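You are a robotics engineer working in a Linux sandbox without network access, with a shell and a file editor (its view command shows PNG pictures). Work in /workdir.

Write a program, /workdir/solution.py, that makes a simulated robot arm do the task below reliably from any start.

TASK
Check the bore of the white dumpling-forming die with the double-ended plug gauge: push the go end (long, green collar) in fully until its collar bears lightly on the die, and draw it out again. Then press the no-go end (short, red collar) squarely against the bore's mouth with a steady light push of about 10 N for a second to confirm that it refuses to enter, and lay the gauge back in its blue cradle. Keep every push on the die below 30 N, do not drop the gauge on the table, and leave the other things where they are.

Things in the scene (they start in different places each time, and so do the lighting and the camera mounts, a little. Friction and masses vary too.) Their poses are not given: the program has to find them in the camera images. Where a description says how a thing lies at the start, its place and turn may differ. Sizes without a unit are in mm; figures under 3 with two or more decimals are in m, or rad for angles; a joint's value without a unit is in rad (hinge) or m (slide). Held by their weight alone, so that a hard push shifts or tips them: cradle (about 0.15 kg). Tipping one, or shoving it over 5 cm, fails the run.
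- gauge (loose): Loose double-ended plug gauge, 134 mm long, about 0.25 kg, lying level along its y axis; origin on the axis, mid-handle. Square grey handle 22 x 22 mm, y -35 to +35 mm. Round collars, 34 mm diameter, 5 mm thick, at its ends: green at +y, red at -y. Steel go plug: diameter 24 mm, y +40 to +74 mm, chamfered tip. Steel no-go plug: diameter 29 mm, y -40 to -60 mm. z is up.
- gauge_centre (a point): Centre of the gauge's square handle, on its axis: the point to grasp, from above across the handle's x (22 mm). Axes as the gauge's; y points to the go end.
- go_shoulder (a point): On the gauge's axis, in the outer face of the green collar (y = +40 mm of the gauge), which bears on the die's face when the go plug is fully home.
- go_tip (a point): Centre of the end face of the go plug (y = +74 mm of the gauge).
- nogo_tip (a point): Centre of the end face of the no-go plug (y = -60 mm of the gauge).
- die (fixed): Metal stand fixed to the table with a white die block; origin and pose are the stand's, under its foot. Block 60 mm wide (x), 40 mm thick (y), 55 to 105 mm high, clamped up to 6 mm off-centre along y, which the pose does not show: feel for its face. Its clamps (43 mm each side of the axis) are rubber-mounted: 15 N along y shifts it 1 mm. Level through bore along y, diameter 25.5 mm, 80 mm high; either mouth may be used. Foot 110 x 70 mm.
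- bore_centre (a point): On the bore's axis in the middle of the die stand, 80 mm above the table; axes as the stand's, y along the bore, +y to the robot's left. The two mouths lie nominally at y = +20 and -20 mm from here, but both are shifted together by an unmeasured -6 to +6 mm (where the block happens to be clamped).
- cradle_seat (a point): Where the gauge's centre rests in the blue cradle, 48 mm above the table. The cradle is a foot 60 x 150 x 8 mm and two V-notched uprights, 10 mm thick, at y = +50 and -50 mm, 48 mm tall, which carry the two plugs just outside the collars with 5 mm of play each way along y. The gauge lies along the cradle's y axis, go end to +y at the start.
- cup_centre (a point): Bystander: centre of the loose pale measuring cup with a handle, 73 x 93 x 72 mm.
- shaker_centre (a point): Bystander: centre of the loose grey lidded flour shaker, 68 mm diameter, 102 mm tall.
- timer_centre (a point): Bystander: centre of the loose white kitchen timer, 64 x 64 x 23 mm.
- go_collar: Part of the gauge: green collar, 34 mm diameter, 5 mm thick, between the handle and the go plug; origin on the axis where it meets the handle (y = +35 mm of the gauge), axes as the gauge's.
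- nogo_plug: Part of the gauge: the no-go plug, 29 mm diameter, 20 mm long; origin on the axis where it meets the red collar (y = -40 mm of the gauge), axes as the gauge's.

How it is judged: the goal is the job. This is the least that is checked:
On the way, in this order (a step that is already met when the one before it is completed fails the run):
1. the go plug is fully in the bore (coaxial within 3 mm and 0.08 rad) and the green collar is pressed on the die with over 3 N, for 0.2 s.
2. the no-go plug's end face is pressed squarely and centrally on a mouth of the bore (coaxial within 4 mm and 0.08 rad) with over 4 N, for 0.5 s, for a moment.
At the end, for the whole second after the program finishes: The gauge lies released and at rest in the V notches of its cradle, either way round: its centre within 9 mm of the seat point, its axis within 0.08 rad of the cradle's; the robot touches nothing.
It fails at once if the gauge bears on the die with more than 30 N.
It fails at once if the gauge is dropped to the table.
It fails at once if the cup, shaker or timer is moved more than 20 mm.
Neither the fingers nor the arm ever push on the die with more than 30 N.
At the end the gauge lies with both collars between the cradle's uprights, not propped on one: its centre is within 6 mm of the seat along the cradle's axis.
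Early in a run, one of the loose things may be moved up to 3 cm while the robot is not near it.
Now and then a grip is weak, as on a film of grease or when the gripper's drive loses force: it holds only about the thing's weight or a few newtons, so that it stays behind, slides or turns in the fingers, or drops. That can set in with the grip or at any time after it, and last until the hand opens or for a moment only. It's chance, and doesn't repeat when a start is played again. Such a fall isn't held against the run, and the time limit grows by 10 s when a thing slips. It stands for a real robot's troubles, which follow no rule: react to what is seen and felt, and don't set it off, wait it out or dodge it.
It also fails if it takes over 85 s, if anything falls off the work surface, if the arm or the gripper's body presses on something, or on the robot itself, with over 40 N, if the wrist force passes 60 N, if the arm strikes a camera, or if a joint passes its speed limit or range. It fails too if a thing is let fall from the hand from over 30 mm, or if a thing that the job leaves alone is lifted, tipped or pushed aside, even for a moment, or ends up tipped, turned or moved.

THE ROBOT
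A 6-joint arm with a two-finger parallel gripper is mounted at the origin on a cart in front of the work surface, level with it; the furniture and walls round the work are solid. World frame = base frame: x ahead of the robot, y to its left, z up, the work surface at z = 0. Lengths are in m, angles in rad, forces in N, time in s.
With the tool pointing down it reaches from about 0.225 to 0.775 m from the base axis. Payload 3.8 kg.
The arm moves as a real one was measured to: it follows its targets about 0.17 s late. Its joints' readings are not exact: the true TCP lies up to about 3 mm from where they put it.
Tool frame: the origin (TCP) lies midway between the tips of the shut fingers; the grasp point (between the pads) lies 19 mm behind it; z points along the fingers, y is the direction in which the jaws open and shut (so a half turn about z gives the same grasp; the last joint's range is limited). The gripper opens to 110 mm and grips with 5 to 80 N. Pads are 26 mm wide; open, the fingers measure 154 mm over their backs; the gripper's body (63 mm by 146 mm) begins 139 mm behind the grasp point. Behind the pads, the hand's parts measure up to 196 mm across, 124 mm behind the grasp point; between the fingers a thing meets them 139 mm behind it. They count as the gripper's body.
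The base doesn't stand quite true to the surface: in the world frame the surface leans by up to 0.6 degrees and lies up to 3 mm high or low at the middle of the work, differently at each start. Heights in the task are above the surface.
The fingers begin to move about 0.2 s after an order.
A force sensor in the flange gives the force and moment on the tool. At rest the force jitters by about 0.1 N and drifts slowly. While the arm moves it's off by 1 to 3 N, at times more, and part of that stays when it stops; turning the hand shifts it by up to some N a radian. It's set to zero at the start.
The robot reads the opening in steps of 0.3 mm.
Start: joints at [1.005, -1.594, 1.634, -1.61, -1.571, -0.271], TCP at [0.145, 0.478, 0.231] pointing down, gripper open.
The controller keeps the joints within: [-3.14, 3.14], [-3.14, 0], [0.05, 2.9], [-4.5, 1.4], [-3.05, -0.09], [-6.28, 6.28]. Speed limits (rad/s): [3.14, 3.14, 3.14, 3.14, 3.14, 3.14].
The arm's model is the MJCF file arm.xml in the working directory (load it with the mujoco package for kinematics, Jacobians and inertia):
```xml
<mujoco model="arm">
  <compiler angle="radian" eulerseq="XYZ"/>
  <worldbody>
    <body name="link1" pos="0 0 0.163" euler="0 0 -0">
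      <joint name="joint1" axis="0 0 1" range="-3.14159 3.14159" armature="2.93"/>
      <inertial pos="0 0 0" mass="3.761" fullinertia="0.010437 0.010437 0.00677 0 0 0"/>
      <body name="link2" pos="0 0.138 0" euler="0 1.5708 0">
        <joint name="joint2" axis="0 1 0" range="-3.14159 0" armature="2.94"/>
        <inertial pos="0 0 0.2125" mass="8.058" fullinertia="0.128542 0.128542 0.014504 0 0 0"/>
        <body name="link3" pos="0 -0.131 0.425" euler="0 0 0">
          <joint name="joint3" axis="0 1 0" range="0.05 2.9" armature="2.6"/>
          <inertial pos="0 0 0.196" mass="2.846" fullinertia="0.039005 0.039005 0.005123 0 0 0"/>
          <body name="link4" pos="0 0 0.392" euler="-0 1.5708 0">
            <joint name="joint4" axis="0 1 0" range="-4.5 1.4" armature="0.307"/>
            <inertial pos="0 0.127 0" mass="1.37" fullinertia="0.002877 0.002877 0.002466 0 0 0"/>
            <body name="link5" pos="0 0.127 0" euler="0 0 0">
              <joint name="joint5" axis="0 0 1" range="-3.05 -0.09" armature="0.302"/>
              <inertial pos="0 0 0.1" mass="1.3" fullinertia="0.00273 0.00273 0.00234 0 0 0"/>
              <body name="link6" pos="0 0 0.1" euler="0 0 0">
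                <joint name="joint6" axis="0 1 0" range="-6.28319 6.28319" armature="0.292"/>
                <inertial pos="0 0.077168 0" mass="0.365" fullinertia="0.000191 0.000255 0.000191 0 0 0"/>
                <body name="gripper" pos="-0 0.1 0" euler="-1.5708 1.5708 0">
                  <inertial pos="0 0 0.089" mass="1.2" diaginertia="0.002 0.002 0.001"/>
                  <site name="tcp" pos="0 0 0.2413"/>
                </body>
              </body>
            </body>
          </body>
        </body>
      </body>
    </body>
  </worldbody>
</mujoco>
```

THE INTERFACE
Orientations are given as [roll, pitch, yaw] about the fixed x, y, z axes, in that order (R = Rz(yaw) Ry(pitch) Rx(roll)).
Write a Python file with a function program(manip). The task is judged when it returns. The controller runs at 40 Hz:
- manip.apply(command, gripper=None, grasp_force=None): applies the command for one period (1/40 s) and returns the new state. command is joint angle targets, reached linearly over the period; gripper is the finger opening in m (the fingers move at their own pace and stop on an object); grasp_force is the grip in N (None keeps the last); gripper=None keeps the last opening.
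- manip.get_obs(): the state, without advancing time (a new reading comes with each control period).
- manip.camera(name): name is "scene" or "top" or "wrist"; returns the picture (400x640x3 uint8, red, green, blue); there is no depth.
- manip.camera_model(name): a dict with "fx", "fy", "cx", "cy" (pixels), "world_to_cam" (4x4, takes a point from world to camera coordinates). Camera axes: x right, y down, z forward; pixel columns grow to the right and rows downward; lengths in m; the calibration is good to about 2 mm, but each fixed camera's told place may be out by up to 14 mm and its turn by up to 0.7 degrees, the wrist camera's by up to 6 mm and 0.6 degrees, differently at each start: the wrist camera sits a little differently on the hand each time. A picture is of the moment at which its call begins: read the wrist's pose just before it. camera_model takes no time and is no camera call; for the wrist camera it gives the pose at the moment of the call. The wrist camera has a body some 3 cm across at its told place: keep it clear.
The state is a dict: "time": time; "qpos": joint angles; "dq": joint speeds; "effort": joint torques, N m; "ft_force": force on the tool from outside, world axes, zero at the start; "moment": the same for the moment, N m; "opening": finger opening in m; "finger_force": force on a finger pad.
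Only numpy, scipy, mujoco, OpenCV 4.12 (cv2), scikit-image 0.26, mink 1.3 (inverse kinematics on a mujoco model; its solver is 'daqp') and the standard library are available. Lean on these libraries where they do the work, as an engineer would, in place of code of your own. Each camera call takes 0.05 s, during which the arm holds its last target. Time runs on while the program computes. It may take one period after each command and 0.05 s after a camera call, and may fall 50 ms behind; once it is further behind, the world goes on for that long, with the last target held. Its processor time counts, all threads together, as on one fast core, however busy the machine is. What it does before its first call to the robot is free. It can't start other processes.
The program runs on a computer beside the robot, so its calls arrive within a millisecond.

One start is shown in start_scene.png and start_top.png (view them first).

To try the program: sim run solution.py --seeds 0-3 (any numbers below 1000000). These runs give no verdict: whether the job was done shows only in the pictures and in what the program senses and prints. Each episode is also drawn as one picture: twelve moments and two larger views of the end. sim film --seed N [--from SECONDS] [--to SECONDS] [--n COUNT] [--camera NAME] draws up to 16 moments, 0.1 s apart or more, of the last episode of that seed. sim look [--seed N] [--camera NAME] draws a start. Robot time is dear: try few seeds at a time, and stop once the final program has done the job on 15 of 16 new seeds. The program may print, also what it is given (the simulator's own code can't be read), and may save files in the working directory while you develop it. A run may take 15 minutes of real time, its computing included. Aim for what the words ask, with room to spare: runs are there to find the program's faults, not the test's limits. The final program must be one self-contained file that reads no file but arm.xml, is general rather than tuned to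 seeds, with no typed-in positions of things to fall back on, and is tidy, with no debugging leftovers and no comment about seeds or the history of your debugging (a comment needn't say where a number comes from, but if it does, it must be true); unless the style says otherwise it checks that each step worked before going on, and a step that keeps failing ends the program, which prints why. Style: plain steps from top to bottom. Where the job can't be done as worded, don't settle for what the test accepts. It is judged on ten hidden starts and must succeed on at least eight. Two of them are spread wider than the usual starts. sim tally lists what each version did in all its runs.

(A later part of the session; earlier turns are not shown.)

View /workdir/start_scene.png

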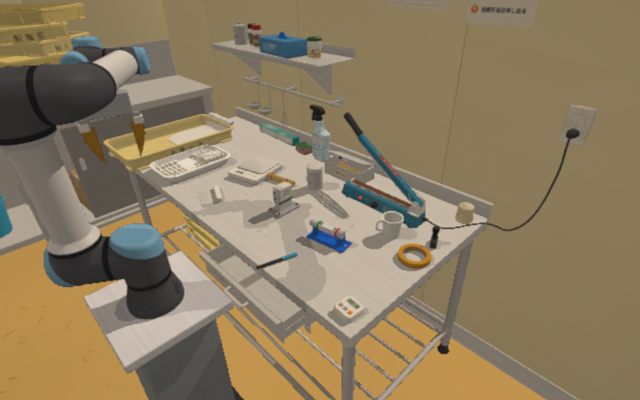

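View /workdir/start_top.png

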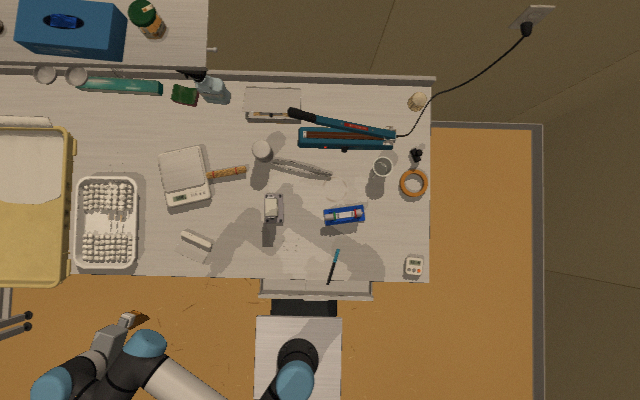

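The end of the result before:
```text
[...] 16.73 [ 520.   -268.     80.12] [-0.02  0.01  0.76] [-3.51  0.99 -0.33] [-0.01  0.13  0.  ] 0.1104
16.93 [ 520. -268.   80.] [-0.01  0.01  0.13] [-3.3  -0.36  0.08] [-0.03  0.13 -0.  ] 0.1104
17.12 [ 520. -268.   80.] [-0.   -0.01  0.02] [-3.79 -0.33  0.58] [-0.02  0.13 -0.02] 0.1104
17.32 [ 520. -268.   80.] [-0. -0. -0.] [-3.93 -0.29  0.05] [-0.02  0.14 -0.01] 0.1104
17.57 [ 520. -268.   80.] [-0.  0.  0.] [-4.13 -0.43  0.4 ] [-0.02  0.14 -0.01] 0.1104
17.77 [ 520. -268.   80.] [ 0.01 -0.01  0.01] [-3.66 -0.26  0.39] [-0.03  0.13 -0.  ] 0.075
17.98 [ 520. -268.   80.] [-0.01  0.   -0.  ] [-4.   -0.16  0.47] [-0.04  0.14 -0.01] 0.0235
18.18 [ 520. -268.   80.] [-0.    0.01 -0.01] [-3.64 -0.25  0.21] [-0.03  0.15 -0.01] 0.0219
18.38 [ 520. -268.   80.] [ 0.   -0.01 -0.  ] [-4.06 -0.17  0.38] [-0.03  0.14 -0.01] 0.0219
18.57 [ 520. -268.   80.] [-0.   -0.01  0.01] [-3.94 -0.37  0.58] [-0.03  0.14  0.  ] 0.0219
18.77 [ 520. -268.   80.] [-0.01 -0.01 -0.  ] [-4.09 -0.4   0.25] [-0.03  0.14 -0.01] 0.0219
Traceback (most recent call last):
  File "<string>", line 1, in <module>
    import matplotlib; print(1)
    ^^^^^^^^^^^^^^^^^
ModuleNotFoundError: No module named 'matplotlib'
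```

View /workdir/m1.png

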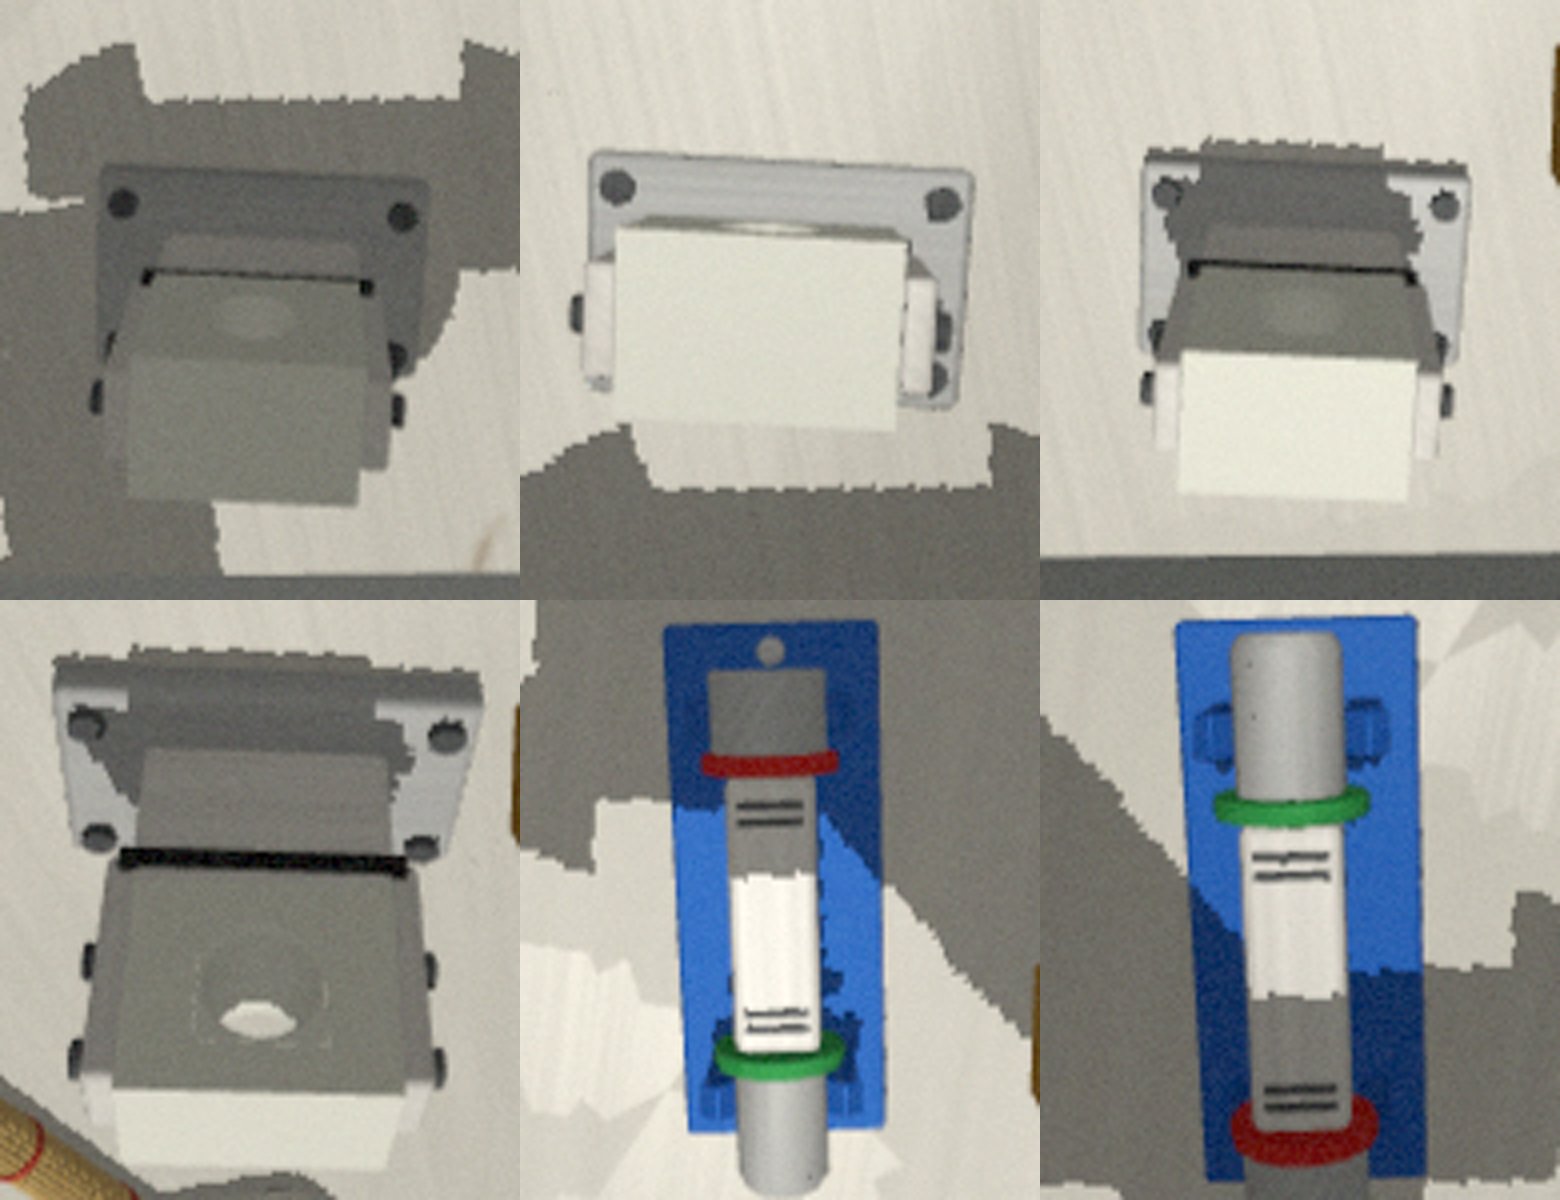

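```bash
cd /workdir; cat > ba.py <<'E'
import pickle,numpy as np
from scipy.optimize import least_squares
from scipy.spatial.transform import Rotation as Ro
l,P=pickle.load(open('d/p1.pkl','rb'))
org={0:(245,195,0,0),1:(245,100,520,0),2:(250,200,1040,0),4:(250,185,0,600)}
O=[]
def add(v,n,sy,a,b):
    s=1 if v<2 else -1
    for sx,p in ((-s,a),(s,b)):
        if p: o=org[v];O.append((v,n,sx,sy*s,np.array([o[0]+(p[0]-o[2]+.5)/4-.5,o[1]+(p[1]-o[3]+.5)/4-.5])))
add(0,'s',1,(122,204),(402,216));add(0,'b',1,(131,357),(368,368));add(0,'b',-1,(127,497),(357,507));add(0,'r',1,(144,269),(373,280));add(0,'p',1,(165,233),(357,240))
add(1,'s',1,(617,187),(942,204));add(1,'s',-1,None,(932,378));add(1,'b',1,(615,229),(908,241));add(1,'b',-1,(613,419),(895,431));add(1,'c',1,(584,262),(937,279));add(1,'c',-1,(582,378),(932,394))
add(2,'s',1,(1167,194),(1444,206));add(2,'b',1,(1180,351),(1417,361));add(2,'b',-1,(1178,492),(1408,501));add(2,'r',1,(1189,260),(1416,270));add(2,'c',1,(1155,364),(1443,375));add(2,'c',-1,(1155,449),(1438,459))
add(4,'s',1,(86,727),(447,739));add(4,'s',-1,(99,840),(422,851));add(4,'r',1,(121,848),(407,858));add(4,'b',1,(113,1087),(404,1097));add(4,'b',-1,(121,1163),(386,1172));add(4,'p',1,(147,748),(388,756));add(4,'c',1,(81,1073),(434,1084));add(4,'f',1,(52,688),(484,703))
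add(1,'f',1,(589,150),(976,170));add(1,'f',-1,None,(958,410));add(2,'f',-1,(1139,352),(1459,364))
add(4,'k',0,(75,1058),(439,1067));add(1,'k',0,(577,314),(944,331));add(2,'k',0,(1147,388),(1447,400));add(0,'k',0,(97,397),(398,410))
names='srpcfk'
x0=np.r_[.539,.023,0,-.2,0,np.zeros(6),.046,.026,.012,.035,.02,.052,.03,.02,.01,.037,.012,.1,.055,.035,.01,.04,0,.09]
def res(x):
    r=[]
    for v,n,sx,sy,uv in O:
        p=np.array([.03*sx,.02*sy+x[4],.105]) if n=='b' else x[11+3*names.index(n):][:3]*[sx,sy,1]
        w=Ro.from_euler('z',x[3]).apply(p)+x[:3];c=P[v][1];W=np.array(c['world_to_cam'])
        q=Ro.from_rotvec(x[5:8]).apply(W[:3,:3]@w+W[:3,3])+x[8:11]
        r+=[c['fx']*q[0]/q[2]+c['cx']-uv[0],c['fy']*q[1]/q[2]+c['cy']-uv[1]]
    return np.r_[np.array(r)/.3,x[5:8]/.007,x[8:11]/.004,x[-2]*1e3]
s=least_squares(res,x0,loss='soft_l1',x_scale=.001);np.set_printoptions(precision=1,suppress=True,linewidth=150)
print(s.x[:11]*1000);[print(n,s.x[11+3*i:][:3]*1000) for i,n in enumerate(names)];print(s.fun*.3)
E
python ba.py
```

View /workdir/pics/film_3_0.png

```text
[ 535.    25.4    1.6 -235.9    0.4    0.    -9.    13.6    3.9    4.5   -1.6]
s [45.9 25.1 14.6]
r [34.7 16.5 45. ]
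p [31.8 15.6 13.2]
c [37.6 12.5 98.8]
f [54.7 34.6 10.3]
k [40.7  0.  89.8]
[ 0.   0.2 -0.3  0.3 -0.4 -0.1 -0.6 -0.3 -0.1  0.2 -0.1 -0.  -0.2  0.2 -0.7 -0.1 -0.  -0.2 -0.2  0.2 -0.1 -0.1  0.2 -0.2 -0.3 -0.1  0.4 -0.  -0.1
  0.6  0.3 -0.3  0.2  0.   0.3  0.1  0.5  0.2  0.6 -0.1 -0.2 -0.   0.5  0.   0.8  0.1  1.1  0.1  0.7  0.   0.7 -0.2  0.4 -0.1  0.8 -0.   0.7 -0.1
  0.5 -0.3  0.5  0.   0.1 -0.   0.2  0.4 -0.4 -0.2 -0.1 -0.  -0.2  0.1 -0.3 -0.1 -0.7  0.1 -0.2 -0.2 -1.1  0.8  0.1 -0.  -0.3  0.3 -0.7 -0.6 -1.1
 -0.  -0.3  0.  -0.9  0.3  0.1 -0.3 -1.  -0.1  0.2  0.  -0.1  0.1 -0.4  0.  -0.2 -0.6  0.6  0.1  0.1  0.5 -0.4  0.2 -0.5  0.1  0.5 -0.   0.3  0.2
  0.6 -0.2  0.7 -0.  -0.1 -0.2  0.  -0.3  0.  -0.4  0.6  0.3  0.3 -0.1  0. ]
```

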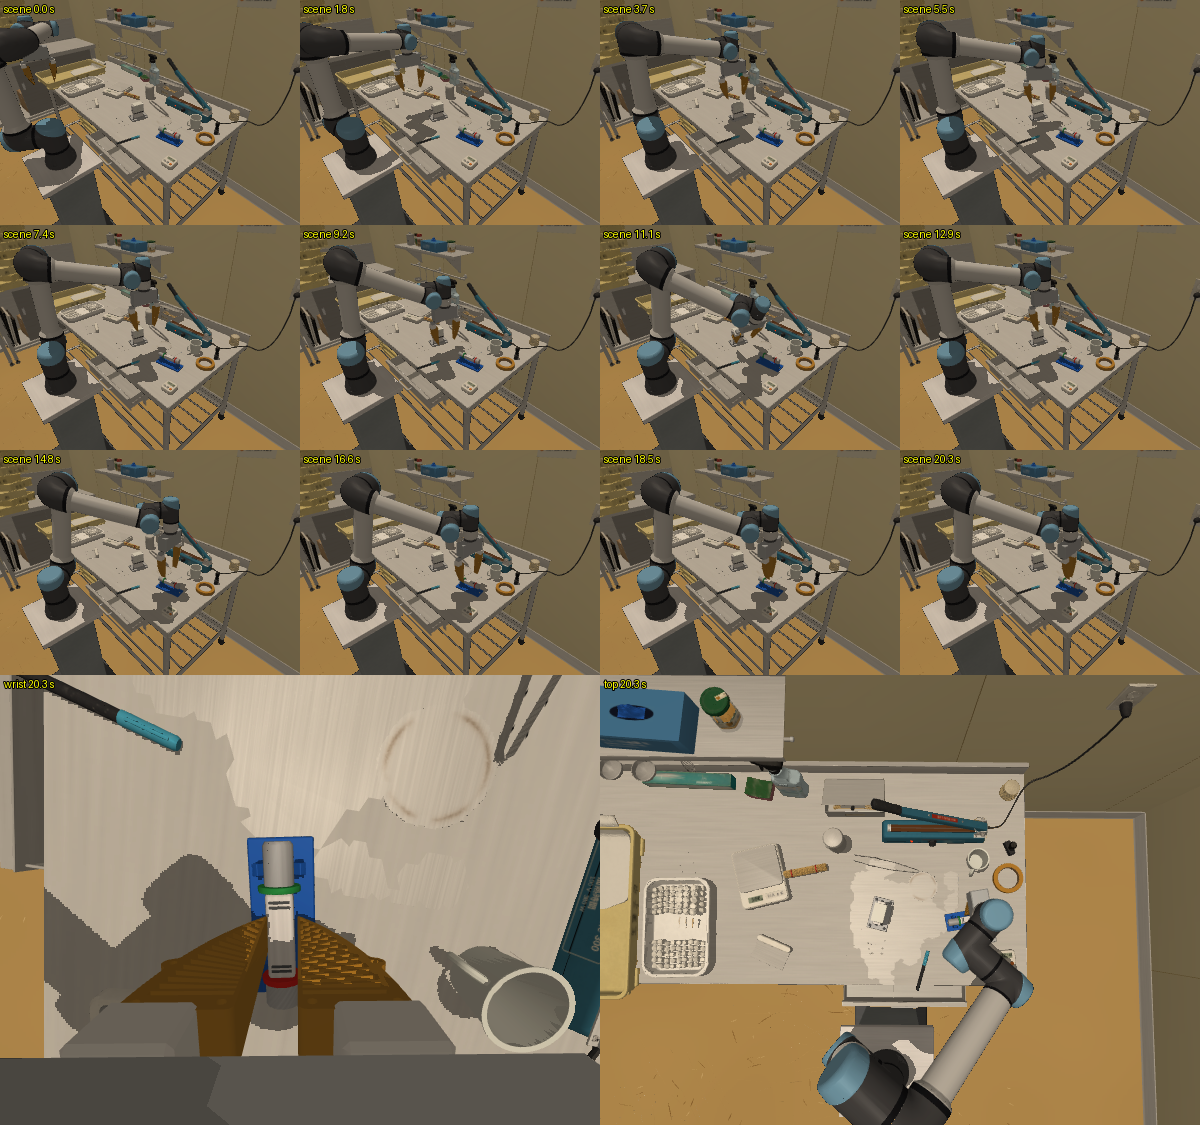

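```bash
cd /workdir; cat > coarse.py <<'E'
import pickle,numpy as np,cv2,time
c=pickle.load(open('d/s0.pkl','rb'))['top'][0]
K=np.array([[c['fx'],0,c['cx']],[0,c['fy'],c['cy']],[0,0,1]]);W=np.array(c['world_to_cam'])
def plan(im,corner,n,cell,z):
    G=np.array([[cell,0,corner[0]],[0,cell,corner[1]],[0,0,z],[0,0,1]])
    return cv2.warpPerspective(im,K@W[:3]@G,n,flags=cv2.INTER_CUBIC|cv2.WARP_INVERSE_MAP,borderMode=cv2.BORDER_REPLICATE)
def field(g,soft):
    gx=cv2.Sobel(g,cv2.CV_32F,1,0)/8;gy=cv2.Sobel(g,cv2.CV_32F,0,1)/8
    return np.dstack([gx*gx-gy*gy,2*gx*gy])/(gx*gx+gy*gy+soft**2)[...,None]
def find(im,ws=1,soft=.02):
    cell=.002;corner=np.array([.2,-.6]);n=(330,600)
    g=np.log(im.astype(np.float32).max(2)+10)
    lo=plan(g,corner,n,cell,.013);hi=plan(g,corner,n,cell,.105)
    dark=cv2.morphologyEx(lo,cv2.MORPH_BLACKHAT,cv2.getStructuringElement(cv2.MORPH_ELLIPSE,(9,9)))
    F=np.dstack([field(lo,soft),field(hi,soft),np.minimum(dark/.4,1)])
    r=36;X,Y=np.meshgrid(*[np.arange(-r,r+1)*cell]*2);best=[]
    yaws=np.arange(-.8,.81,.08)
    for a in yaws:
        x=abs(X*np.cos(a)+Y*np.sin(a));y=abs(-X*np.sin(a)+Y*np.cos(a))
        def rect(hx,hy):
            s=np.exp(-((x-hx)/cell)**2)*(y<hy)-np.exp(-((y-hy)/cell)**2)*(x<hx);s/=abs(s).sum()
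            return np.dstack([s*np.cos(2*a),s*np.sin(2*a)])
        d=np.hypot(x-.046,y-.025);s=(d<.004)/(d<.004).sum();ring=(d>.006)&(d<.009);top=(x<.026)&(y<.014)
        T=np.dstack([rect(.055,.035),rect(.03,.02),ws*(s-.5*ring/ring.sum())]).astype(np.float32)
        mt=lambda i:cv2.matchTemplate(np.ascontiguousarray(F[...,i]),np.ascontiguousarray(T[...,i]),cv2.TM_CCORR)
        b=mt([2,3])-cv2.matchTemplate(np.hypot(F[...,2],F[...,3]),(top/top.sum()).astype(np.float32),cv2.TM_CCORR)
        best.append(mt([0,1,4])+cv2.dilate(b,np.ones((7,1))))
    S=np.array(best);M=S.max(0);out=[]
    for _ in range(2):
        j,i=np.unravel_index(M.argmax(),M.shape);out.append((*(corner+cell*np.array([i+r,j+r])),yaws[S[:,j,i].argmax()],M[j,i]));cv2.circle(M,(int(i),int(j)),30,-9,-1)
    return np.array(out)
np.set_printoptions(precision=2,suppress=True)
cr=[]
for k,i in enumerate([*range(1,9),*range(10,50)]):
    im=cv2.imread(f'pics/look_{i}.png');t=time.process_time();o=find(im);print(k,o.ravel(),round(time.process_time()-t,2))
    p=K@W[:3]@[*o[0,:2],.05,1];u,v=(p[:2]/p[2]).astype(int);cr.append(cv2.resize(im[v-25:v+25,u-25:u+25],None,fx=3,fy=3,interpolation=cv2.INTER_CUBIC))
cv2.imwrite('m1.png',np.vstack([np.hstack(cr[i:i+8]) for i in range(0,48,8)]))
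E
python coarse.py
```

View /workdir/m1.png

```text
0 [ 0.54  0.03 -0.24  1.62  0.35 -0.14 -0.24  0.71] 0.58
1 [ 0.53 -0.31  0.24  1.41  0.37 -0.12 -0.24  0.7 ] 0.5
2 [ 0.5   0.18 -0.16  1.56  0.36 -0.08 -0.24  0.76] 0.5
3 [ 0.61  0.01  0.08  1.91  0.36 -0.08 -0.24  0.82] 0.5
4 [ 0.56 -0.21 -0.16  1.59  0.33 -0.07 -0.24  0.85] 0.51
5 [ 0.48 -0.28 -0.08  1.49  0.35 -0.07 -0.24  0.8 ] 0.51
6 [ 0.67 -0.2  -0.08  1.5   0.36 -0.06 -0.24  0.74] 0.5
7 [ 0.48  0.21 -0.08  1.43  0.36 -0.05 -0.24  0.76] 0.5
8 [ 0.46 -0.24  0.16  1.3   0.34 -0.07 -0.24  0.81] 0.49
9 [ 0.62 -0.26  0.08  1.29  0.36 -0.14 -0.16  0.72] 0.49
10 [ 0.57 -0.26 -0.16  1.49  0.38 -0.12 -0.24  0.76] 0.5
11 [ 0.57  0.09 -0.24  1.49  0.34 -0.14 -0.32  0.69] 0.5
12 [ 0.6  -0.19  0.08  1.48  0.36 -0.06 -0.32  0.79] 0.5
13 [ 0.52 -0.29 -0.08  1.78  0.39 -0.15 -0.24  0.72] 0.5
14 [ 0.6  -0.28  0.24  1.46  0.33 -0.14 -0.16  0.78] 0.51
15 [ 0.49  0.05 -0.24  1.47  0.35 -0.08 -0.24  0.78] 0.52
16 [ 0.57  0.06 -0.08  1.65  0.67  0.04 -0.24  0.73] 0.51
17 [ 0.58 -0.02 -0.16  1.43  0.37 -0.08 -0.24  0.76] 0.51
18 [ 0.66 -0.25 -0.16  1.44  0.37 -0.15 -0.24  0.67] 0.51
19 [ 0.52  0.18 -0.24  1.34  0.35 -0.07 -0.24  0.77] 0.51
20 [ 0.54 -0.23 -0.    1.76  0.38 -0.12 -0.16  0.65] 0.52
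21 [ 0.52 -0.14 -0.24  1.71  0.34 -0.11 -0.24  0.68] 0.52
22 [ 0.55  0.16  0.08  1.66  0.34 -0.07 -0.32  0.72] 0.51
23 [ 0.54 -0.11 -0.24  1.66  0.36 -0.04 -0.24  0.69] 0.51
24 [ 0.6  -0.29 -0.    1.46  0.37 -0.09 -0.24  0.73] 0.51
25 [ 0.52 -0.02 -0.08  1.78  0.32 -0.1  -0.32  0.59] 0.52
26 [ 0.58 -0.15  0.08  1.61  0.35 -0.07 -0.32  0.71] 0.51
27 [ 0.56 -0.13 -0.08  1.63  0.37 -0.05 -0.24  0.82] 0.51
28 [ 0.46  0.11 -0.24  1.48  0.36 -0.06 -0.24  0.72] 0.5
29 [ 0.54  0.02 -0.08  1.52  0.64 -0.39 -0.64  0.75] 0.51
30 [ 0.48  0.04 -0.    1.86  0.36 -0.07 -0.24  0.79] 0.52
31 [ 0.46  0.07 -0.    2.01  0.36 -0.06 -0.24  0.75] 0.52
32 [ 0.54 -0.24 -0.    1.59  0.35 -0.12 -0.16  0.75] 0.51
33 [ 0.47 -0.22 -0.08  1.45  0.33 -0.09 -0.24  0.75] 0.51
34 [ 0.49  0.08  0.08  1.77  0.36 -0.08 -0.24  0.8 ] 0.52
35 [ 0.48  0.01  0.24  1.46  0.35 -0.07 -0.32  0.7 ] 0.53
36 [ 0.51 -0.29 -0.    1.57  0.34 -0.15 -0.24  0.76] 0.54
37 [ 0.51  0.    0.08  1.76  0.35 -0.13 -0.32  0.68] 0.54
38 [ 0.62  0.15  0.08  1.46  0.44 -0.36  0.32  0.78] 0.53
39 [ 0.62 -0.02 -0.08  1.86  0.37 -0.09 -0.24  0.74] 0.52
40 [ 0.5  -0.25 -0.24  1.62  0.35 -0.09 -0.32  0.71] 0.52
41 [ 0.51  0.09  0.16  1.73  0.33 -0.07 -0.24  0.72] 0.52
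42 [ 0.51 -0.17  0.08  1.6   0.34 -0.06 -0.32  0.72] 0.51
43 [ 0.54  0.08  0.16  1.51  0.36 -0.08 -0.24  0.8 ] 0.51
44 [ 0.53  0.08  0.24  1.49  0.35 -0.09 -0.24  0.79] 0.5
45 [ 0.57 -0.17  0.16  1.71  0.64  0.04 -0.08  0.67] 0.51
46 [ 0.56 -0.31  0.08  1.49  0.76  0.16  0.72  0.75] 0.52
47 [ 0.44  0.14 -0.16  1.49  0.68 -0.4  -0.64  0.7 ] 0.53
```

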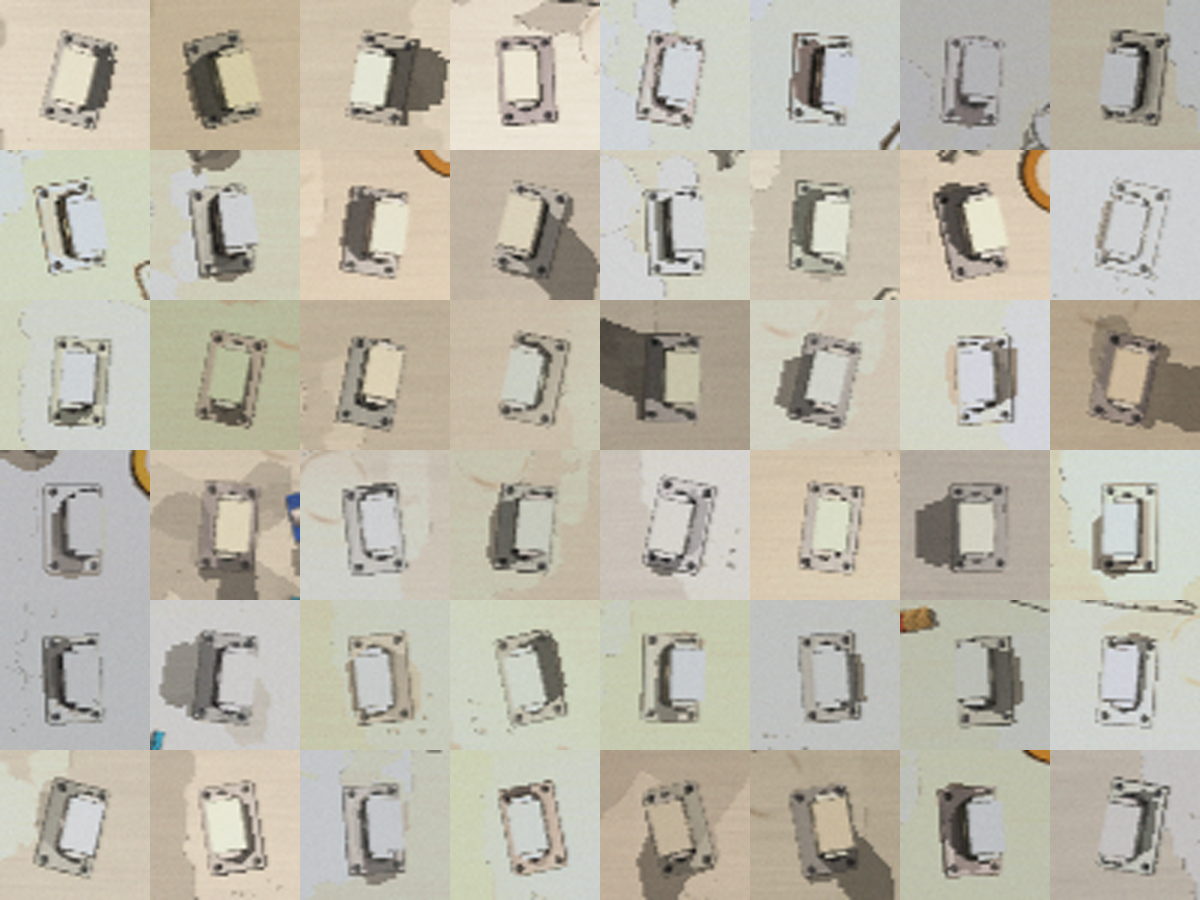

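```bash
cd /workdir; cat > part1.py <<'E'
"""Check the die's bore with the go / no-go plug gauge and lay the gauge back.

Poses are 4x4 matrices in the world frame; units are m, rad, N and s. The hand
frame has its origin at the grasp point, z up, x across the jaws and y towards
the wrist camera, so a well-held gauge has the same pose as the hand.
"""
from collections import namedtuple

import cv2
import mujoco
import numpy as np
from scipy.optimize import least_squares
from scipy.spatial.transform import Rotation

cv2.setNumThreads(1)

PERIOD = 1 / 40
TRAVEL_HEIGHT = 0.155       # of the hand: fingers and gauge clear die and shaker
JAWS_WIDE, JAWS_READY = 0.110, 0.050
GRIP_FORCE = 60.0

GO_TIP, GO_SHOULDER, NOGO_TIP, COLLAR = 0.074, 0.040, 0.060, 0.0375
BORE_HEIGHT, SEAT_HEIGHT, BLOCK_HALF = 0.080, 0.048, 0.020
GO_PUSH, NOGO_PUSH, FORCE_LIMIT = 7.0, 10.0, 20.0


class StepFailed(Exception):
    """A step's check did not pass."""


# ---------------------------------------------------------------- geometry

def pose(x=0.0, y=0.0, z=0.0, yaw=0.0):
    return nudge([x, y, z, 0, 0, yaw])


def nudge(six):
    """The transform for a shift followed by a rotation vector."""
    result = np.eye(4)
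    result[:3, :3] = cv2.Rodrigues(np.array(six[3:], float))[0]
    result[:3, 3] = six[:3]
    return result


def between(a, b):
    """Pose b in the frame of pose a."""
    return np.linalg.inv(a) @ b


def transform(frame, points):
    return np.asarray(points) @ frame[:3, :3].T + frame[:3, 3]


def yaw_of(frame):
    return np.arctan2(-frame[0, 1], frame[1, 1])


def above(frame, height=TRAVEL_HEIGHT):
    return pose(frame[0, 3], frame[1, 3], height, yaw_of(frame))


def rotation_vector(frame):
    return Rotation.from_matrix(frame[:3, :3]).as_rotvec()


def unit(vectors):
    return vectors / np.linalg.norm(vectors, axis=-1, keepdims=True)


HALF_TURN = pose(yaw=np.pi)
HAND_IN_TOOL = np.array([[0, -1, 0, 0], [-1, 0, 0, 0], [0, 0, -1, -0.019], [0, 0, 0, 1]])


# ---------------------------------------------------------------- the robot

View = namedtuple("View", "picture lens world_to_cam hand opening")


class Robot:
    """Cartesian moves, tared force readings and pictures."""

    def __init__(self, manip):
        self.model = mujoco.MjModel.from_xml_path("arm.xml")
        self.data = mujoco.MjData(self.model)
        self.manip = manip
        self.state = manip.get_obs()
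        self.joints = np.array(self.state["qpos"])
        self.target = self.hand()
        self.force_zero = np.zeros(3)
        self.mount = np.eye(4)      # correction to the wrist camera's told pose

    def forward(self, joints):
        self.data.qpos[:] = joints
        mujoco.mj_kinematics(self.model, self.data)
        tool = pose(*self.data.site("tcp").xpos)
        tool[:3, :3] = self.data.site("tcp").xmat.reshape(3, 3)
        return tool @ HAND_IN_TOOL

    def hand(self):
        return self.forward(self.state["qpos"])

    def step(self, target):
        """Command a hand pose near the last one for one period."""
        jacobian = np.zeros((6, 6))
        joints = self.joints.copy()
        for _ in range(3):
            now = self.forward(joints)
            mujoco.mj_comPos(self.model, self.data)
            mujoco.mj_jac(self.model, self.data, jacobian[:3], jacobian[3:],
                          now[:3, 3].copy(), self.model.body("gripper").id)
            error = np.r_[target[:3, 3] - now[:3, 3],
                          rotation_vector(target[:3, :3] @ now[:3, :3].T)]
            joints += np.linalg.solve(jacobian, error)
        low, high = self.model.jnt_range.T
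        if np.any((joints < low) | (joints > high) | (abs(joints - self.joints) > 3.0 * PERIOD)):
            raise StepFailed("the pose is out of the arm's reach")
        self.joints, self.target = joints, target
        self.state = self.manip.apply(joints)

    def wait(self, seconds):
        """Hold still and return the mean force felt meanwhile."""
        forces = []
        for _ in range(round(seconds / PERIOD)):
            self.state = self.manip.apply(self.joints)
            forces.append(self.force())
        return np.mean(forces, axis=0)

    def move(self, goal, settle=0.4):
        """Go to a hand pose along a straight line."""
        start = self.target
        shift = goal[:3, 3] - start[:3, 3]
        turn = (yaw_of(goal) - yaw_of(start) + np.pi) % (2 * np.pi) - np.pi
        if abs(turn) > 1.0:         # large turns go the way that unwinds the last joint
            turn += 2 * np.pi * round((self.joints[5] - turn) / (2 * np.pi))
        tilt = rotation_vector(between(pose(yaw=turn) @ start, goal))
        swing = np.arctan2(goal[1, 3], goal[0, 3]) - np.arctan2(start[1, 3], start[0, 3])
        seconds = max(0.3, 2.3 * np.sqrt(np.linalg.norm(shift)), np.sqrt(abs(turn)),
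                      0.62 * abs(turn - swing), 1.5 * np.sqrt(np.linalg.norm(tilt)))
        for phase in np.linspace(0, np.pi, round(seconds / PERIOD) + 1)[1:]:
            share = (1 - np.cos(phase)) / 2
            target = pose(yaw=share * turn) @ start @ nudge([0, 0, 0, *share * tilt])
            target[:3, 3] = start[:3, 3] + share * shift
            self.step(target)
        if settle:
            self.wait(settle)

    def rise(self):
        """Go straight up to the travel height."""
        if self.target[2, 3] < TRAVEL_HEIGHT - 0.001:
            self.move(pose(z=TRAVEL_HEIGHT - self.target[2, 3]) @ self.target, settle=0)

    def jaws(self, opening, force=GRIP_FORCE):
        self.state = self.manip.apply(self.joints, gripper=opening, grasp_force=force)

    def force(self):
        return self.state["ft_force"] - self.force_zero

    def tare(self):
        self.force_zero = self.force_zero + self.wait(0.2)

    def look(self, camera="wrist"):
        told = self.manip.camera_model(camera)
        lens = np.array([[told["fx"], 0, told["cx"]], [0, told["fy"], told["cy"]], [0, 0, 1]])
        world_to_cam = np.array(told["world_to_cam"])
        if camera == "wrist":
            world_to_cam = self.mount @ world_to_cam
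        return View(self.manip.camera(camera), lens, world_to_cam,
                    self.hand(), self.state["opening"])


# ---------------------------------------------------------------- rough finding

def project(view, points):
    rays = transform(view.world_to_cam, points) @ view.lens.T
    return rays[..., :2] / rays[..., 2:]


def eye_of(view):
    return np.linalg.inv(view.world_to_cam)[:3, 3]


def back_project(view, pixels, height):
    """Where the pixels' rays meet the level plane at a height."""
    rays = np.c_[pixels, np.ones(len(pixels))] @ np.linalg.inv(view.lens).T
    rays = rays @ view.world_to_cam[:3, :3]
    return eye_of(view) + rays * (height - eye_of(view)[2]) / rays[:, 2:]


class Grid(namedtuple("Grid", "x y size_x size_y cell")):
    """A level map centred on (x, y); columns run along world x, rows along y."""

    def place(self, column, row):
        return (self.x - self.size_x / 2 + column * self.cell,
                self.y - self.size_y / 2 + row * self.cell)

    def plan(self, view, image, height):
        """The image redrawn as a plan of what lies at a height."""
        x, y = self.place(0, 0)
        to_world = np.array([[self.cell, 0, x], [0, self.cell, y], [0, 0, height], [0, 0, 1]])
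        size = round(self.size_x / self.cell), round(self.size_y / self.cell)
        return cv2.warpPerspective(image, view.lens @ view.world_to_cam[:3] @ to_world, size,
                                   flags=cv2.INTER_CUBIC | cv2.WARP_INVERSE_MAP,
                                   borderMode=cv2.BORDER_REPLICATE)


WITHIN_REACH = Grid(0.53, 0.0, 0.66, 1.2, 0.002)
HUES = {"red": (0, 9), "green": (66, 18), "blue": (111, 9)}     # middle and half range


def colour_mask(view, colour):
    hue, saturation, value = cv2.split(cv2.cvtColor(view.picture, cv2.COLOR_RGB2HSV))
    middle, half_range = HUES[colour]
    near = abs((hue.astype(int) - middle + 90) % 180 - 90) <= half_range
    return (near & (saturation > 100) & (value > 25)).astype(np.uint8)


def log_brightness(view):
    return np.log(view.picture.max(axis=2).astype(np.float32) + 10)


def edge_field(image):
    """Edge directions as doubled angles, nearly independent of contrast."""
    dx, dy = cv2.Sobel(image, -1, 1, 0) / 8, cv2.Sobel(image, -1, 0, 1) / 8
    return np.dstack([dx * dx - dy * dy, 2 * dx * dy]) / (dx * dx + dy * dy + 4e-4)[..., None]


def correlate(image, template):
    return cv2.matchTemplate(image, template.astype(np.float32), cv2.TM_CCORR)


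def disc(diameter, grid):
    return cv2.getStructuringElement(cv2.MORPH_ELLIPSE, (round(diameter / grid.cell) | 1,) * 2)


def spot_die(view, grid, yaws):
    """Match the stand's foot, its four dark screws and the block's plain top."""
    low, high = (grid.plan(view, log_brightness(view), height) for height in (0.013, 0.105))
    dark = np.minimum(cv2.morphologyEx(low, cv2.MORPH_BLACKHAT, disc(0.018, grid)) / 0.4, 1)
    foot_map = np.dstack([edge_field(low), dark])
    block_map = np.dstack([edge_field(high), np.linalg.norm(edge_field(high), axis=2)])
    radius = round(0.068 / grid.cell)
    rows, columns = np.mgrid[-radius:radius + 1, -radius:radius + 1] * grid.cell

    def match(yaw):
        x = abs(columns * np.cos(yaw) + rows * np.sin(yaw))
        y = abs(rows * np.cos(yaw) - columns * np.sin(yaw))

        def rectangle(half_x, half_y):
            sides = (np.exp(-((x - half_x) / 0.002) ** 2) * (y < half_y)
                     - np.exp(-((y - half_y) / 0.002) ** 2) * (x < half_x))
            return sides[..., None] / abs(sides).sum() * [np.cos(2 * yaw), np.sin(2 * yaw)]

        from_screw = np.hypot(x - 0.046, y - 0.025)
        screws, around, top = (area / area.sum() for area in (
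            from_screw < 0.004, abs(from_screw - 0.0075) < 0.0015, (x < 0.026) & (y < 0.014)))
        foot = correlate(foot_map, np.dstack([rectangle(0.055, 0.035), screws - around / 2]))
        block = correlate(block_map, np.dstack([rectangle(0.030, 0.020), -top]))
        _, score, _, (column, row) = cv2.minMaxLoc(
            foot + cv2.dilate(block, np.ones((round(0.013 / grid.cell) | 1, 1))))
        return score, pose(*grid.place(column + radius, row + radius), 0, yaw)

    score, die = max(map(match, yaws), key=lambda found: found[0])
    if score < 0.8:
        raise StepFailed("the die is not in view")
    return die


def spot_round_things(view, grid):
    """Places of rims like the cup's and the shaker's, which reach the bore's height."""
    edges = edge_field(grid.plan(view, log_brightness(view), 0.085))
    radius = round(0.044 / grid.cell)
    rows, columns = np.mgrid[-radius:radius + 1, -radius:radius + 1] * grid.cell
    rim = np.exp(-((np.hypot(rows, columns) - 0.035) / 0.003) ** 2)
    angle = 2 * np.arctan2(rows, columns)
    score = correlate(edges, np.dstack([rim * np.cos(angle), rim * np.sin(angle)]) / rim.sum())
    peaks = np.argwhere((score > 0.35) & (score == cv2.dilate(score, np.ones((radius, radius)))))
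    return [(*grid.place(column + radius, row + radius), 0) for row, column in peaks]


def spot_cradle(view, grid):
    """The seat of the blue patch that is most like the cradle's foot."""
    blue = grid.plan(view, colour_mask(view, "blue"), 0.008)
    blue = cv2.morphologyEx(blue, cv2.MORPH_CLOSE, disc(0.045, grid))
    seat, least = None, 0.05
    for contour in cv2.findContours(blue, cv2.RETR_EXTERNAL, cv2.CHAIN_APPROX_SIMPLE)[0]:
        centre, size, degrees = cv2.minAreaRect(contour)
        misfit = np.linalg.norm(np.sort(size) * grid.cell - [0.060, 0.150])
        if misfit < least:
            degrees = (degrees + 90 * (size[0] > size[1]) + 90) % 180 - 90
            seat, least = pose(*grid.place(*centre), SEAT_HEIGHT, np.radians(degrees)), misfit
    if seat is None:
        raise StepFailed("the cradle is not in view")
    return seat


def spot_collars(view, height):
    """Pixels of the green and the red collar of a gauge lying at about this height."""
    def patches(colour):
        mask = cv2.morphologyEx(colour_mask(view, colour), cv2.MORPH_CLOSE, np.ones((3, 3)))
        for contour in cv2.findContours(mask, cv2.RETR_EXTERNAL, cv2.CHAIN_APPROX_NONE)[0]:
            if len(contour) > 15:
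                outline = back_project(view, contour[:, 0], height)[:, :2]
                centre, size, _ = cv2.minAreaRect((1000 * outline).astype(np.float32))
                yield np.r_[np.array(centre) / 1000, height], abs(max(size) / 1000 - 0.034)

    collars, least = None, 0.04
    reds = list(patches("red"))
    for green, green_misfit in patches("green"):
        for red, red_misfit in reds:
            misfit = abs(np.linalg.norm(green - red) - 2 * COLLAR) + green_misfit + red_misfit
            if misfit < least:
                collars, least = [green, red], misfit
    if collars is None:
        raise StepFailed("the gauge is not in view")
    return project(view, collars)


def gauge_through(green, red):
    """The gauge's pose given the centres of its collars."""
    along = unit(green - red)
    across = unit(np.cross(along, [0, 0, 1]))
    gauge = pose(*(green + red) / 2)
    gauge[:3, :3] = np.c_[across, along, np.cross(across, along)]
    return gauge


# ---------------------------------------------------------------- fine fitting

# Weights on red, green and blue that make a part brighter than its surroundings.
PLAIN, DARK = (0, 0, 0), (-0.33, -0.33, -0.33)
RED, GREEN, BLUE = (0.7, -1, 0.3), (-0.5, 1, -0.5), (-0.7, 0, 0.7)


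class Part:
    """A box, or a cylinder along an axis, with points along its edges. Sizes in mm.

    A part without a tint only hides others. A sliding part may sit off-centre along y.
    """

    def __init__(self, centre, size, tint, axis=None, sliding=False):
        self.centre, self.tint, self.sliding = np.array(centre) / 1000, tint, sliding
        self.creased = axis is None and tint == PLAIN
        sides, axis = (4, 2) if axis is None else (24, axis)
        half = np.array(size) / 2000
        lengthwise, u, v = np.roll(np.eye(3), -axis, axis=0)
        angles = (np.arange(sides)[:, None] + 0.5) * 2 * np.pi / sides
        corners = half * (np.cos(angles) * u + np.sin(angles) * v) / np.cos(np.pi / sides)
        following = np.roll(corners, -1, axis=0)
        normals = unit(np.cross(following - corners, lengthwise))
        end = half * lengthwise
        self.faces = np.vstack([normals, lengthwise, -lengthwise])
        self.depths = np.r_[(normals * corners).sum(axis=1), half[axis], half[axis]]
        samples = []
        for i, (a, b) in enumerate(zip(corners, following)):
            for first, last, other in ((a + end, b + end, lengthwise),
                                       (a - end, b - end, -lengthwise),
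                                       (a - end, a + end, normals[i - 1])):
                count = max(1, int(np.linalg.norm(last - first) / 0.003))
                samples += [(point, unit(last - first), normals[i], other)
                            for point in np.linspace(first, last, count + 2)[1:-1]]
        self.samples = np.array(samples)

    def outline(self, eye):
        """Points and directions of the edges that show from the eye."""
        points = self.centre + self.samples[:, 0]
        facing = (np.einsum("nfk,nk->nf", self.samples[:, 2:], eye - points) > 0).sum(axis=1)
        shown = facing >= 1 if self.creased else facing == 1
        return points[shown], self.samples[shown, 1]

    def hides(self, points, eye):
        """Which of the points' lines of sight pass through the part."""
        rate = unit(eye - points) @ self.faces.T + 1e-12
        crossing = (self.depths - (points - self.centre) @ self.faces.T) / rate
        enter = np.where(rate < 0, crossing, -np.inf).max(axis=1)
        leave = np.where(rate > 0, crossing, np.inf).min(axis=1)
        return leave > np.maximum(enter, 0) + 1e-4


DIE = [Part((0, 0, 5.5), (110, 70, 11), PLAIN),                                 # foot
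       Part((0, 0, 29), (64, 32, 34), None),                                    # post
       Part((0, 0, 48), (70, 34, 6), DARK),                                     # rubber
       Part((0, 0, 80), (60, 40, 50), PLAIN, sliding=True),                     # block
       *[Part((x, 0, 75), (8, 26, 50), None, sliding=True) for x in (-34, 34)],    # clamps
       *[Part((x, y, 13.5), (10, 10, 3), DARK, axis=2)                          # screws
         for x in (-46, 46) for y in (-25, 25)]]
GAUGE = [Part((0, 56.5, 0), (24, 33, 24), PLAIN, axis=1),
         Part((0, 37.5, 0), (34, 5, 34), GREEN, axis=1),
         Part((0, 0, 0), (22, 70, 22), None),
         Part((0, -37.5, 0), (34, 5, 34), RED, axis=1),
         Part((0, -50, 0), (29, 20, 29), PLAIN, axis=1)]
CRADLE = [Part((0, 0, -44), (60, 150, 8), BLUE)]

Fit = namedtuple("Fit", "pose slide mount support")


def visible_edges(parts, view, frame, slide):
    """Edge points that neither the thing nor the fingers hide: for each its place on the
    thing, whether it slides, its tint, its pixel and its outward direction in the picture."""
    eye = transform(np.linalg.inv(frame), eye_of(view))
    to_hand = between(view.hand, frame)
    shifts = [np.array([0, slide * part.sliding, 0]) for part in parts]
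    columns = []
    for part, shift in zip(parts, shifts):
        if part.tint:
            points, directions = part.outline(eye - shift)
            each = np.ones((len(points), 1))
            columns.append((points + shift, directions, each * (part.centre + shift),
                            each * [0, part.sliding, 0], each * part.tint))
    points, directions, centres, sliding, tints = map(np.vstack, zip(*columns))
    hidden = np.any([part.hides(points - shift, eye - shift)
                     for part, shift in zip(parts, shifts)], axis=0)
    for side in (-1, 1):
        to_finger = pose(x=side * (view.opening / 2 + 0.019)) @ to_hand
        hidden |= FINGER.hides(transform(to_finger, points), transform(to_finger, eye))
    pixels, ahead, middles = (project(view, transform(frame, p))
                              for p in (points, points + 0.001 * directions, centres))
    normals = unit(ahead - pixels)[:, ::-1] * [1, -1]
    normals[(normals * (pixels - middles)).sum(axis=1) < 0] *= -1
    inside = np.all((pixels > 4) & (pixels < np.array(view.picture.shape[1::-1]) - 5), axis=1)
    return [a[inside & ~hidden] for a in (points - slide * sliding, sliding, tints, pixels, normals)]


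FINGER = Part((0, 0, 60), (40, 28, 160), None)


def edge_offsets(view, pixels, normals, tints, reach):
    """Distance in pixels along each normal to the likeliest edge; NaN where there is none."""
    steps = np.arange(-reach - 1, reach + 1.1, 0.5)
    picture = view.picture.astype(np.float32)
    line = pixels[:, None] + steps[:, None] * normals[:, None]
    sideways = normals[:, None, ::-1] * [1, -1]
    profile = np.mean([cv2.remap(picture, (line + k * sideways).astype(np.float32), None,
                                 cv2.INTER_CUBIC) for k in (-1, 0, 1)], axis=0)
    fall = profile[:, :-2] - profile[:, 2:]
    strength = np.where(tints.any(axis=1)[:, None], np.einsum("nsk,nk->ns", fall, tints),
                        np.sqrt((fall ** 2).mean(axis=2)))
    before, here, after = strength[:, :-2], strength[:, 1:-1], strength[:, 2:]
    peak = (here > before) & (here >= after) & (here > 3.5)
    places = steps[2:-2] + 0.25 * (after - before) / np.maximum(2 * here - before - after, 1e-6)
    merit = peak * np.sqrt(abs(here)) * np.exp(-(steps[2:-2] / reach) ** 2)
    return np.where(peak.any(axis=1), places[np.arange(len(pixels)), merit.argmax(axis=1)], np.nan)


def fit_edges(parts, views, guess, spread, slide_spread=0.0, mount_spread=(0,) * 6):
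    """Refine a pose until the parts' edges lie on the pictures' edges.

    The spreads say how far the pose, the sliding parts and the camera's mount may be
    out. The support returned is the share of edge points that the pictures confirm.
    """
    spreads = np.r_[spread, slide_spread, mount_spread]
    free = np.diag(spreads)[:, spreads > 0]

    def unpack(unknowns):
        values = free @ unknowns
        mount = nudge(values[7:])
        return (guess @ nudge(values[:6]), values[6], mount,
                [view._replace(world_to_cam=mount @ view.world_to_cam) for view in views])

    def misfit(unknowns, matches):
        frame, slide, _, corrected = unpack(unknowns)
        errors = [((project(view, transform(frame, points + slide * sliding)) - seen)
                   * weights).sum(axis=1)
                  for view, (points, sliding, seen, weights) in zip(corrected, matches)]
        return np.concatenate([unknowns, *errors])

    unknowns = np.zeros(free.shape[1])
    for reach in (7, 5, 4, 3, 2, 2, 1.5, 1.5):
        frame, slide, _, corrected = unpack(unknowns)
        matches, confirmed = [], []
        for view in corrected:
            points, sliding, tints, pixels, normals = visible_edges(parts, view, frame, slide)
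            if len(points) < 10:
                return Fit(guess, 0.0, np.eye(4), 0.0)
            offsets = edge_offsets(view, pixels, normals, tints, reach)[:, None]
            weights = normals / np.hypot(1, offsets / (0.25 * reach))
            found = np.isfinite(offsets[:, 0])
            matches.append([a[found] for a in (points, sliding, pixels + offsets * normals, weights)])
            confirmed.extend(abs(offsets[:, 0]) < 1)
        unknowns = least_squares(misfit, unknowns, args=(matches,), method="lm", ftol=1e-3).x
    return Fit(*unpack(unknowns)[:3], np.mean(confirmed))


E
cat > part2.py <<'E'
def measure_die(robot, die):
    """Look at the die with the hand both ways round, which also calibrates the wrist camera.

    Returns the pose of the middle of the bore.
    """
    views, sightings = [], []
    for way in (HALF_TURN, np.eye(4)):
        robot.move(above(die) @ way @ pose(y=-0.07))
        views.append(robot.look())
        die = spot_die(views[-1], Grid(*die[:2, 3], 0.24, 0.24, 0.001),
                       yaw_of(die) + np.linspace(-0.12, 0.12, 9))
        sightings.append(die[:3, 3])
        robot.move(above(die) @ way @ pose(y=0.045))
        views.append(robot.look())
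    middle = np.mean(sightings, axis=0)
    mount = pose(*views[-1].world_to_cam[:3, :3] @ (middle - sightings[-1]))
    views = [view._replace(world_to_cam=mount @ view.world_to_cam) for view in views]
    fit = fit_edges(DIE, views, pose(*middle, yaw_of(die)), (0.003, 0.003, 0.005, 0.006, 0.006, 0.03),
                    slide_spread=0.004, mount_spread=(0.003, 0.003, 0, 0.008, 0.008, 0.008))
    if fit.support < 0.35:
        raise StepFailed("the die's outline does not match the pictures")
    robot.mount = fit.mount @ mount @ robot.mount
    return fit.pose @ pose(y=fit.slide, z=BORE_HEIGHT)


def stereo_pair(robot, frame):
    """Two wrist pictures of a place, one from each side of its y axis."""
    views = []
    for side in (-0.055, 0.055):
        robot.move(above(frame) @ pose(x=side - 0.013, y=-0.06))
        views.append(robot.look())
    return views


def measure_cradle(views, seat):
    seat = spot_cradle(views[0], Grid(*seat[:2, 3], 0.36, 0.36, 0.002))
    fit = fit_edges(CRADLE, views, seat, (0.005, 0.005, 0.005, 0.005, 0.005, 0.05))
    if fit.support < 0.4:
        raise StepFailed("the cradle's outline does not match the pictures")
    return fit.pose


def measure_gauge(views, height):
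    collars = cv2.triangulatePoints(*[view.lens @ view.world_to_cam[:3] for view in views],
                                    *[spot_collars(view, height).T for view in views])
    fit = fit_edges(GAUGE, views, gauge_through(*(collars[:3] / collars[3]).T),
                    (0.005, 0.005, 0.005, 0.1, 0, 0.1))
    if fit.support < 0.4:
        raise StepFailed("the gauge's outline does not match the pictures")
    return fit.pose


E
cat > lookonly.py <<'E'
def program(manip):
    robot=Robot(manip); top=robot.look("top")
    die=spot_die(top,WITHIN_REACH,np.linspace(-.8,.8,21)); seat=spot_cradle(top,WITHIN_REACH)
    try: bore=measure_die(robot,die)
    except StepFailed as e: print(e)
    v=stereo_pair(robot,seat); seat=measure_cradle(v,seat); g=measure_gauge(v,SEAT_HEIGHT)
    robot.jaws(JAWS_READY); robot.move(above(g),0); robot.move(above(g,g[2,3])); robot.jaws(0); robot.wait(.8); robot.look()
    robot.rise(); robot.wait(.4); robot.look(); robot.move(above(g,g[2,3]+.0005))
E
cat > wrap.py <<'E'

import pickle as _pk, time as _t, zlib as _z
np.set_printoptions(precision=1,suppress=True,linewidth=170)
_R=dict(log=[],pics=[],fits=[]); _prog=program; _fit=fit_edges; _look=Robot.look; _init=Robot.__init__
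def _six(T): return np.r_[T[:3,3],Rotation.from_matrix(T[:3,:3]).as_euler('xyz')]*1000
def fit_edges(parts,views,*a,**k):
    t=_t.process_time(); f=_fit(parts,views,*a,**k); n='DIE' if parts is DIE else 'CRADLE' if parts is CRADLE else 'GAUGE'
    _R['fits'].append((n,[tuple(v) for v in views],a,k,tuple(f)))
    p=f.pose if len(views)>1 else between(views[0].hand,f.pose)
    print(' %.1f'%_rb.state['time'],n if len(views)>1 else 'held',_six(p),'sup %.2f cpu %.2f'%(f.support,_t.process_time()-t),*(('slide %.1f'%(f.slide*1e3),_six(f.mount)) if n=='DIE' else ()))
    return f
def _l(s,*a):
    v=_look(s,*a);_R['pics'].append(tuple(v));return v
def _i(s,m):
    global _rb;_rb=s;_init(s,m)
Robot.look=_l;Robot.__init__=_i
class _M:
    def __init__(s,m): s.m=m
    def __getattr__(s,n): return getattr(s.m,n)
    def apply(s,q,**k):
        o=s.m.apply(q,**k);_R['log'].append((o,_rb.target,_rb.force_zero));return o
def program(manip):
    try: _prog(_M(manip))
    finally:
        f='d/r_%08x.pkl'%_z.crc32(_R['pics'][0][2].tobytes());print(f);_pk.dump(_R,open(f,'wb'))
E
cat > run.sh <<'E'
#!/bin/bash
# run.sh file seeds : runs with recording, links recordings by seed
cat $1 wrap.py > dev.py; sim run dev.py --seeds $2 | tee out.txt
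awk '/^seed [0-9]+:/{s=$2+0} /d\/r_/{print "mv "$1" d/seed"s".pkl"}' out.txt | sh
E
chmod +x run.sh; cat part1.py part2.py lookonly.py > lk.py; ./run.sh lk.py 1,15,25,20
```

```text
seed 1: ran (17.67 s, 0.77 s of it while the program computed)
  peaks (forces smoothed over 0.04 s; joint_speed as a share of its limit): {'wrist_N': 4.37, 'joint_speed': 0.79}
  printed:
     8.1 DIE [ 489.6 -330.9    0.4    5.4    1.7  199.7] sup 0.23 cpu 0.15 slide -1.8 [  2.   -2.9   0.  -11.  -11.4  -8.5]
    the die's outline does not match the pictures
     11.4 CRADLE [543.9 189.5  46.2  -0.7   0.5 -83.7] sup 0.90 cpu 0.03
     11.4 GAUGE [544.  190.   47.2 -11.7  -0.4 -87. ] sup 0.80 cpu 0.03
    d/r_13367ed9.pkl
seed 15: ran (17.52 s, 0.82 s of it while the program computed)
  peaks (forces smoothed over 0.04 s; joint_speed as a share of its limit): {'wrist_N': 3.84, 'joint_speed': 0.8}
  printed:
     7.8 DIE [ 477.4   44.9   -0.5    9.6   -2.8 -241.7] sup 0.32 cpu 0.14 slide 1.3 [ 0.8 -1.5  0.  -6.3 -0.9  3.1]
    the die's outline does not match the pictures
     11.1 CRADLE [ 456.6 -284.2   43.2   -0.1   -0.1 -139.2] sup 0.84 cpu 0.04
     11.1 GAUGE [ 456.8 -283.4   44.2  -13.4   -0.  -140.7] sup 0.74 cpu 0.03
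    d/r_278897b6.pkl
seed 25: ran (17.12 s, 0.84 s of it while the program computed)
  peaks (forces smoothed over 0.04 s; joint_speed as a share of its limit): {'wrist_N': 3.91, 'joint_speed': 0.79}
  printed:
     7.8 DIE [495.4 -52.5  -2.3  -0.4   9.5 -60.8] sup 0.43 cpu 0.15 slide 1.9 [  0.7  -8.1   0.  -31.6  -7.8   7.5]
     10.8 CRADLE [ 518.6 -206.6   47.4    1.8    0.4  228. ] sup 0.92 cpu 0.04
     10.8 GAUGE [ 518.9 -206.8   48.6   28.2   -0.   226.5] sup 0.91 cpu 0.03
    d/r_efcc052e.pkl
seed 20: ran (17.32 s, 0.84 s of it while the program computed)
  peaks (forces smoothed over 0.04 s; joint_speed as a share of its limit): {'wrist_N': 3.47, 'joint_speed': 0.79}
  printed:
     8.1 DIE [ 522.  -263.6    2.7   -5.7   -8.8  -60.5] sup 0.75 cpu 0.14 slide 0.9 [  0.5  -2.4   0.  -18.8  -1.6  13. ]
     10.9 CRADLE [482.5  62.5  46.9  -0.    0.2 162. ] sup 0.92 cpu 0.03
     10.9 GAUGE [482.1  63.4  48.1   5.   -0.  160.6] sup 0.92 cpu 0.03
    d/r_582fa1ca.pkl
seed 1 drawn, picture: /workdir/pics/film_7_1.png
seed 15 drawn, picture: /workdir/pics/film_7_15.png
seed 20 drawn, picture: /workdir/pics/film_7_20.png
seed 25 drawn, picture: /workdir/pics/film_7_25.png
4 run
```

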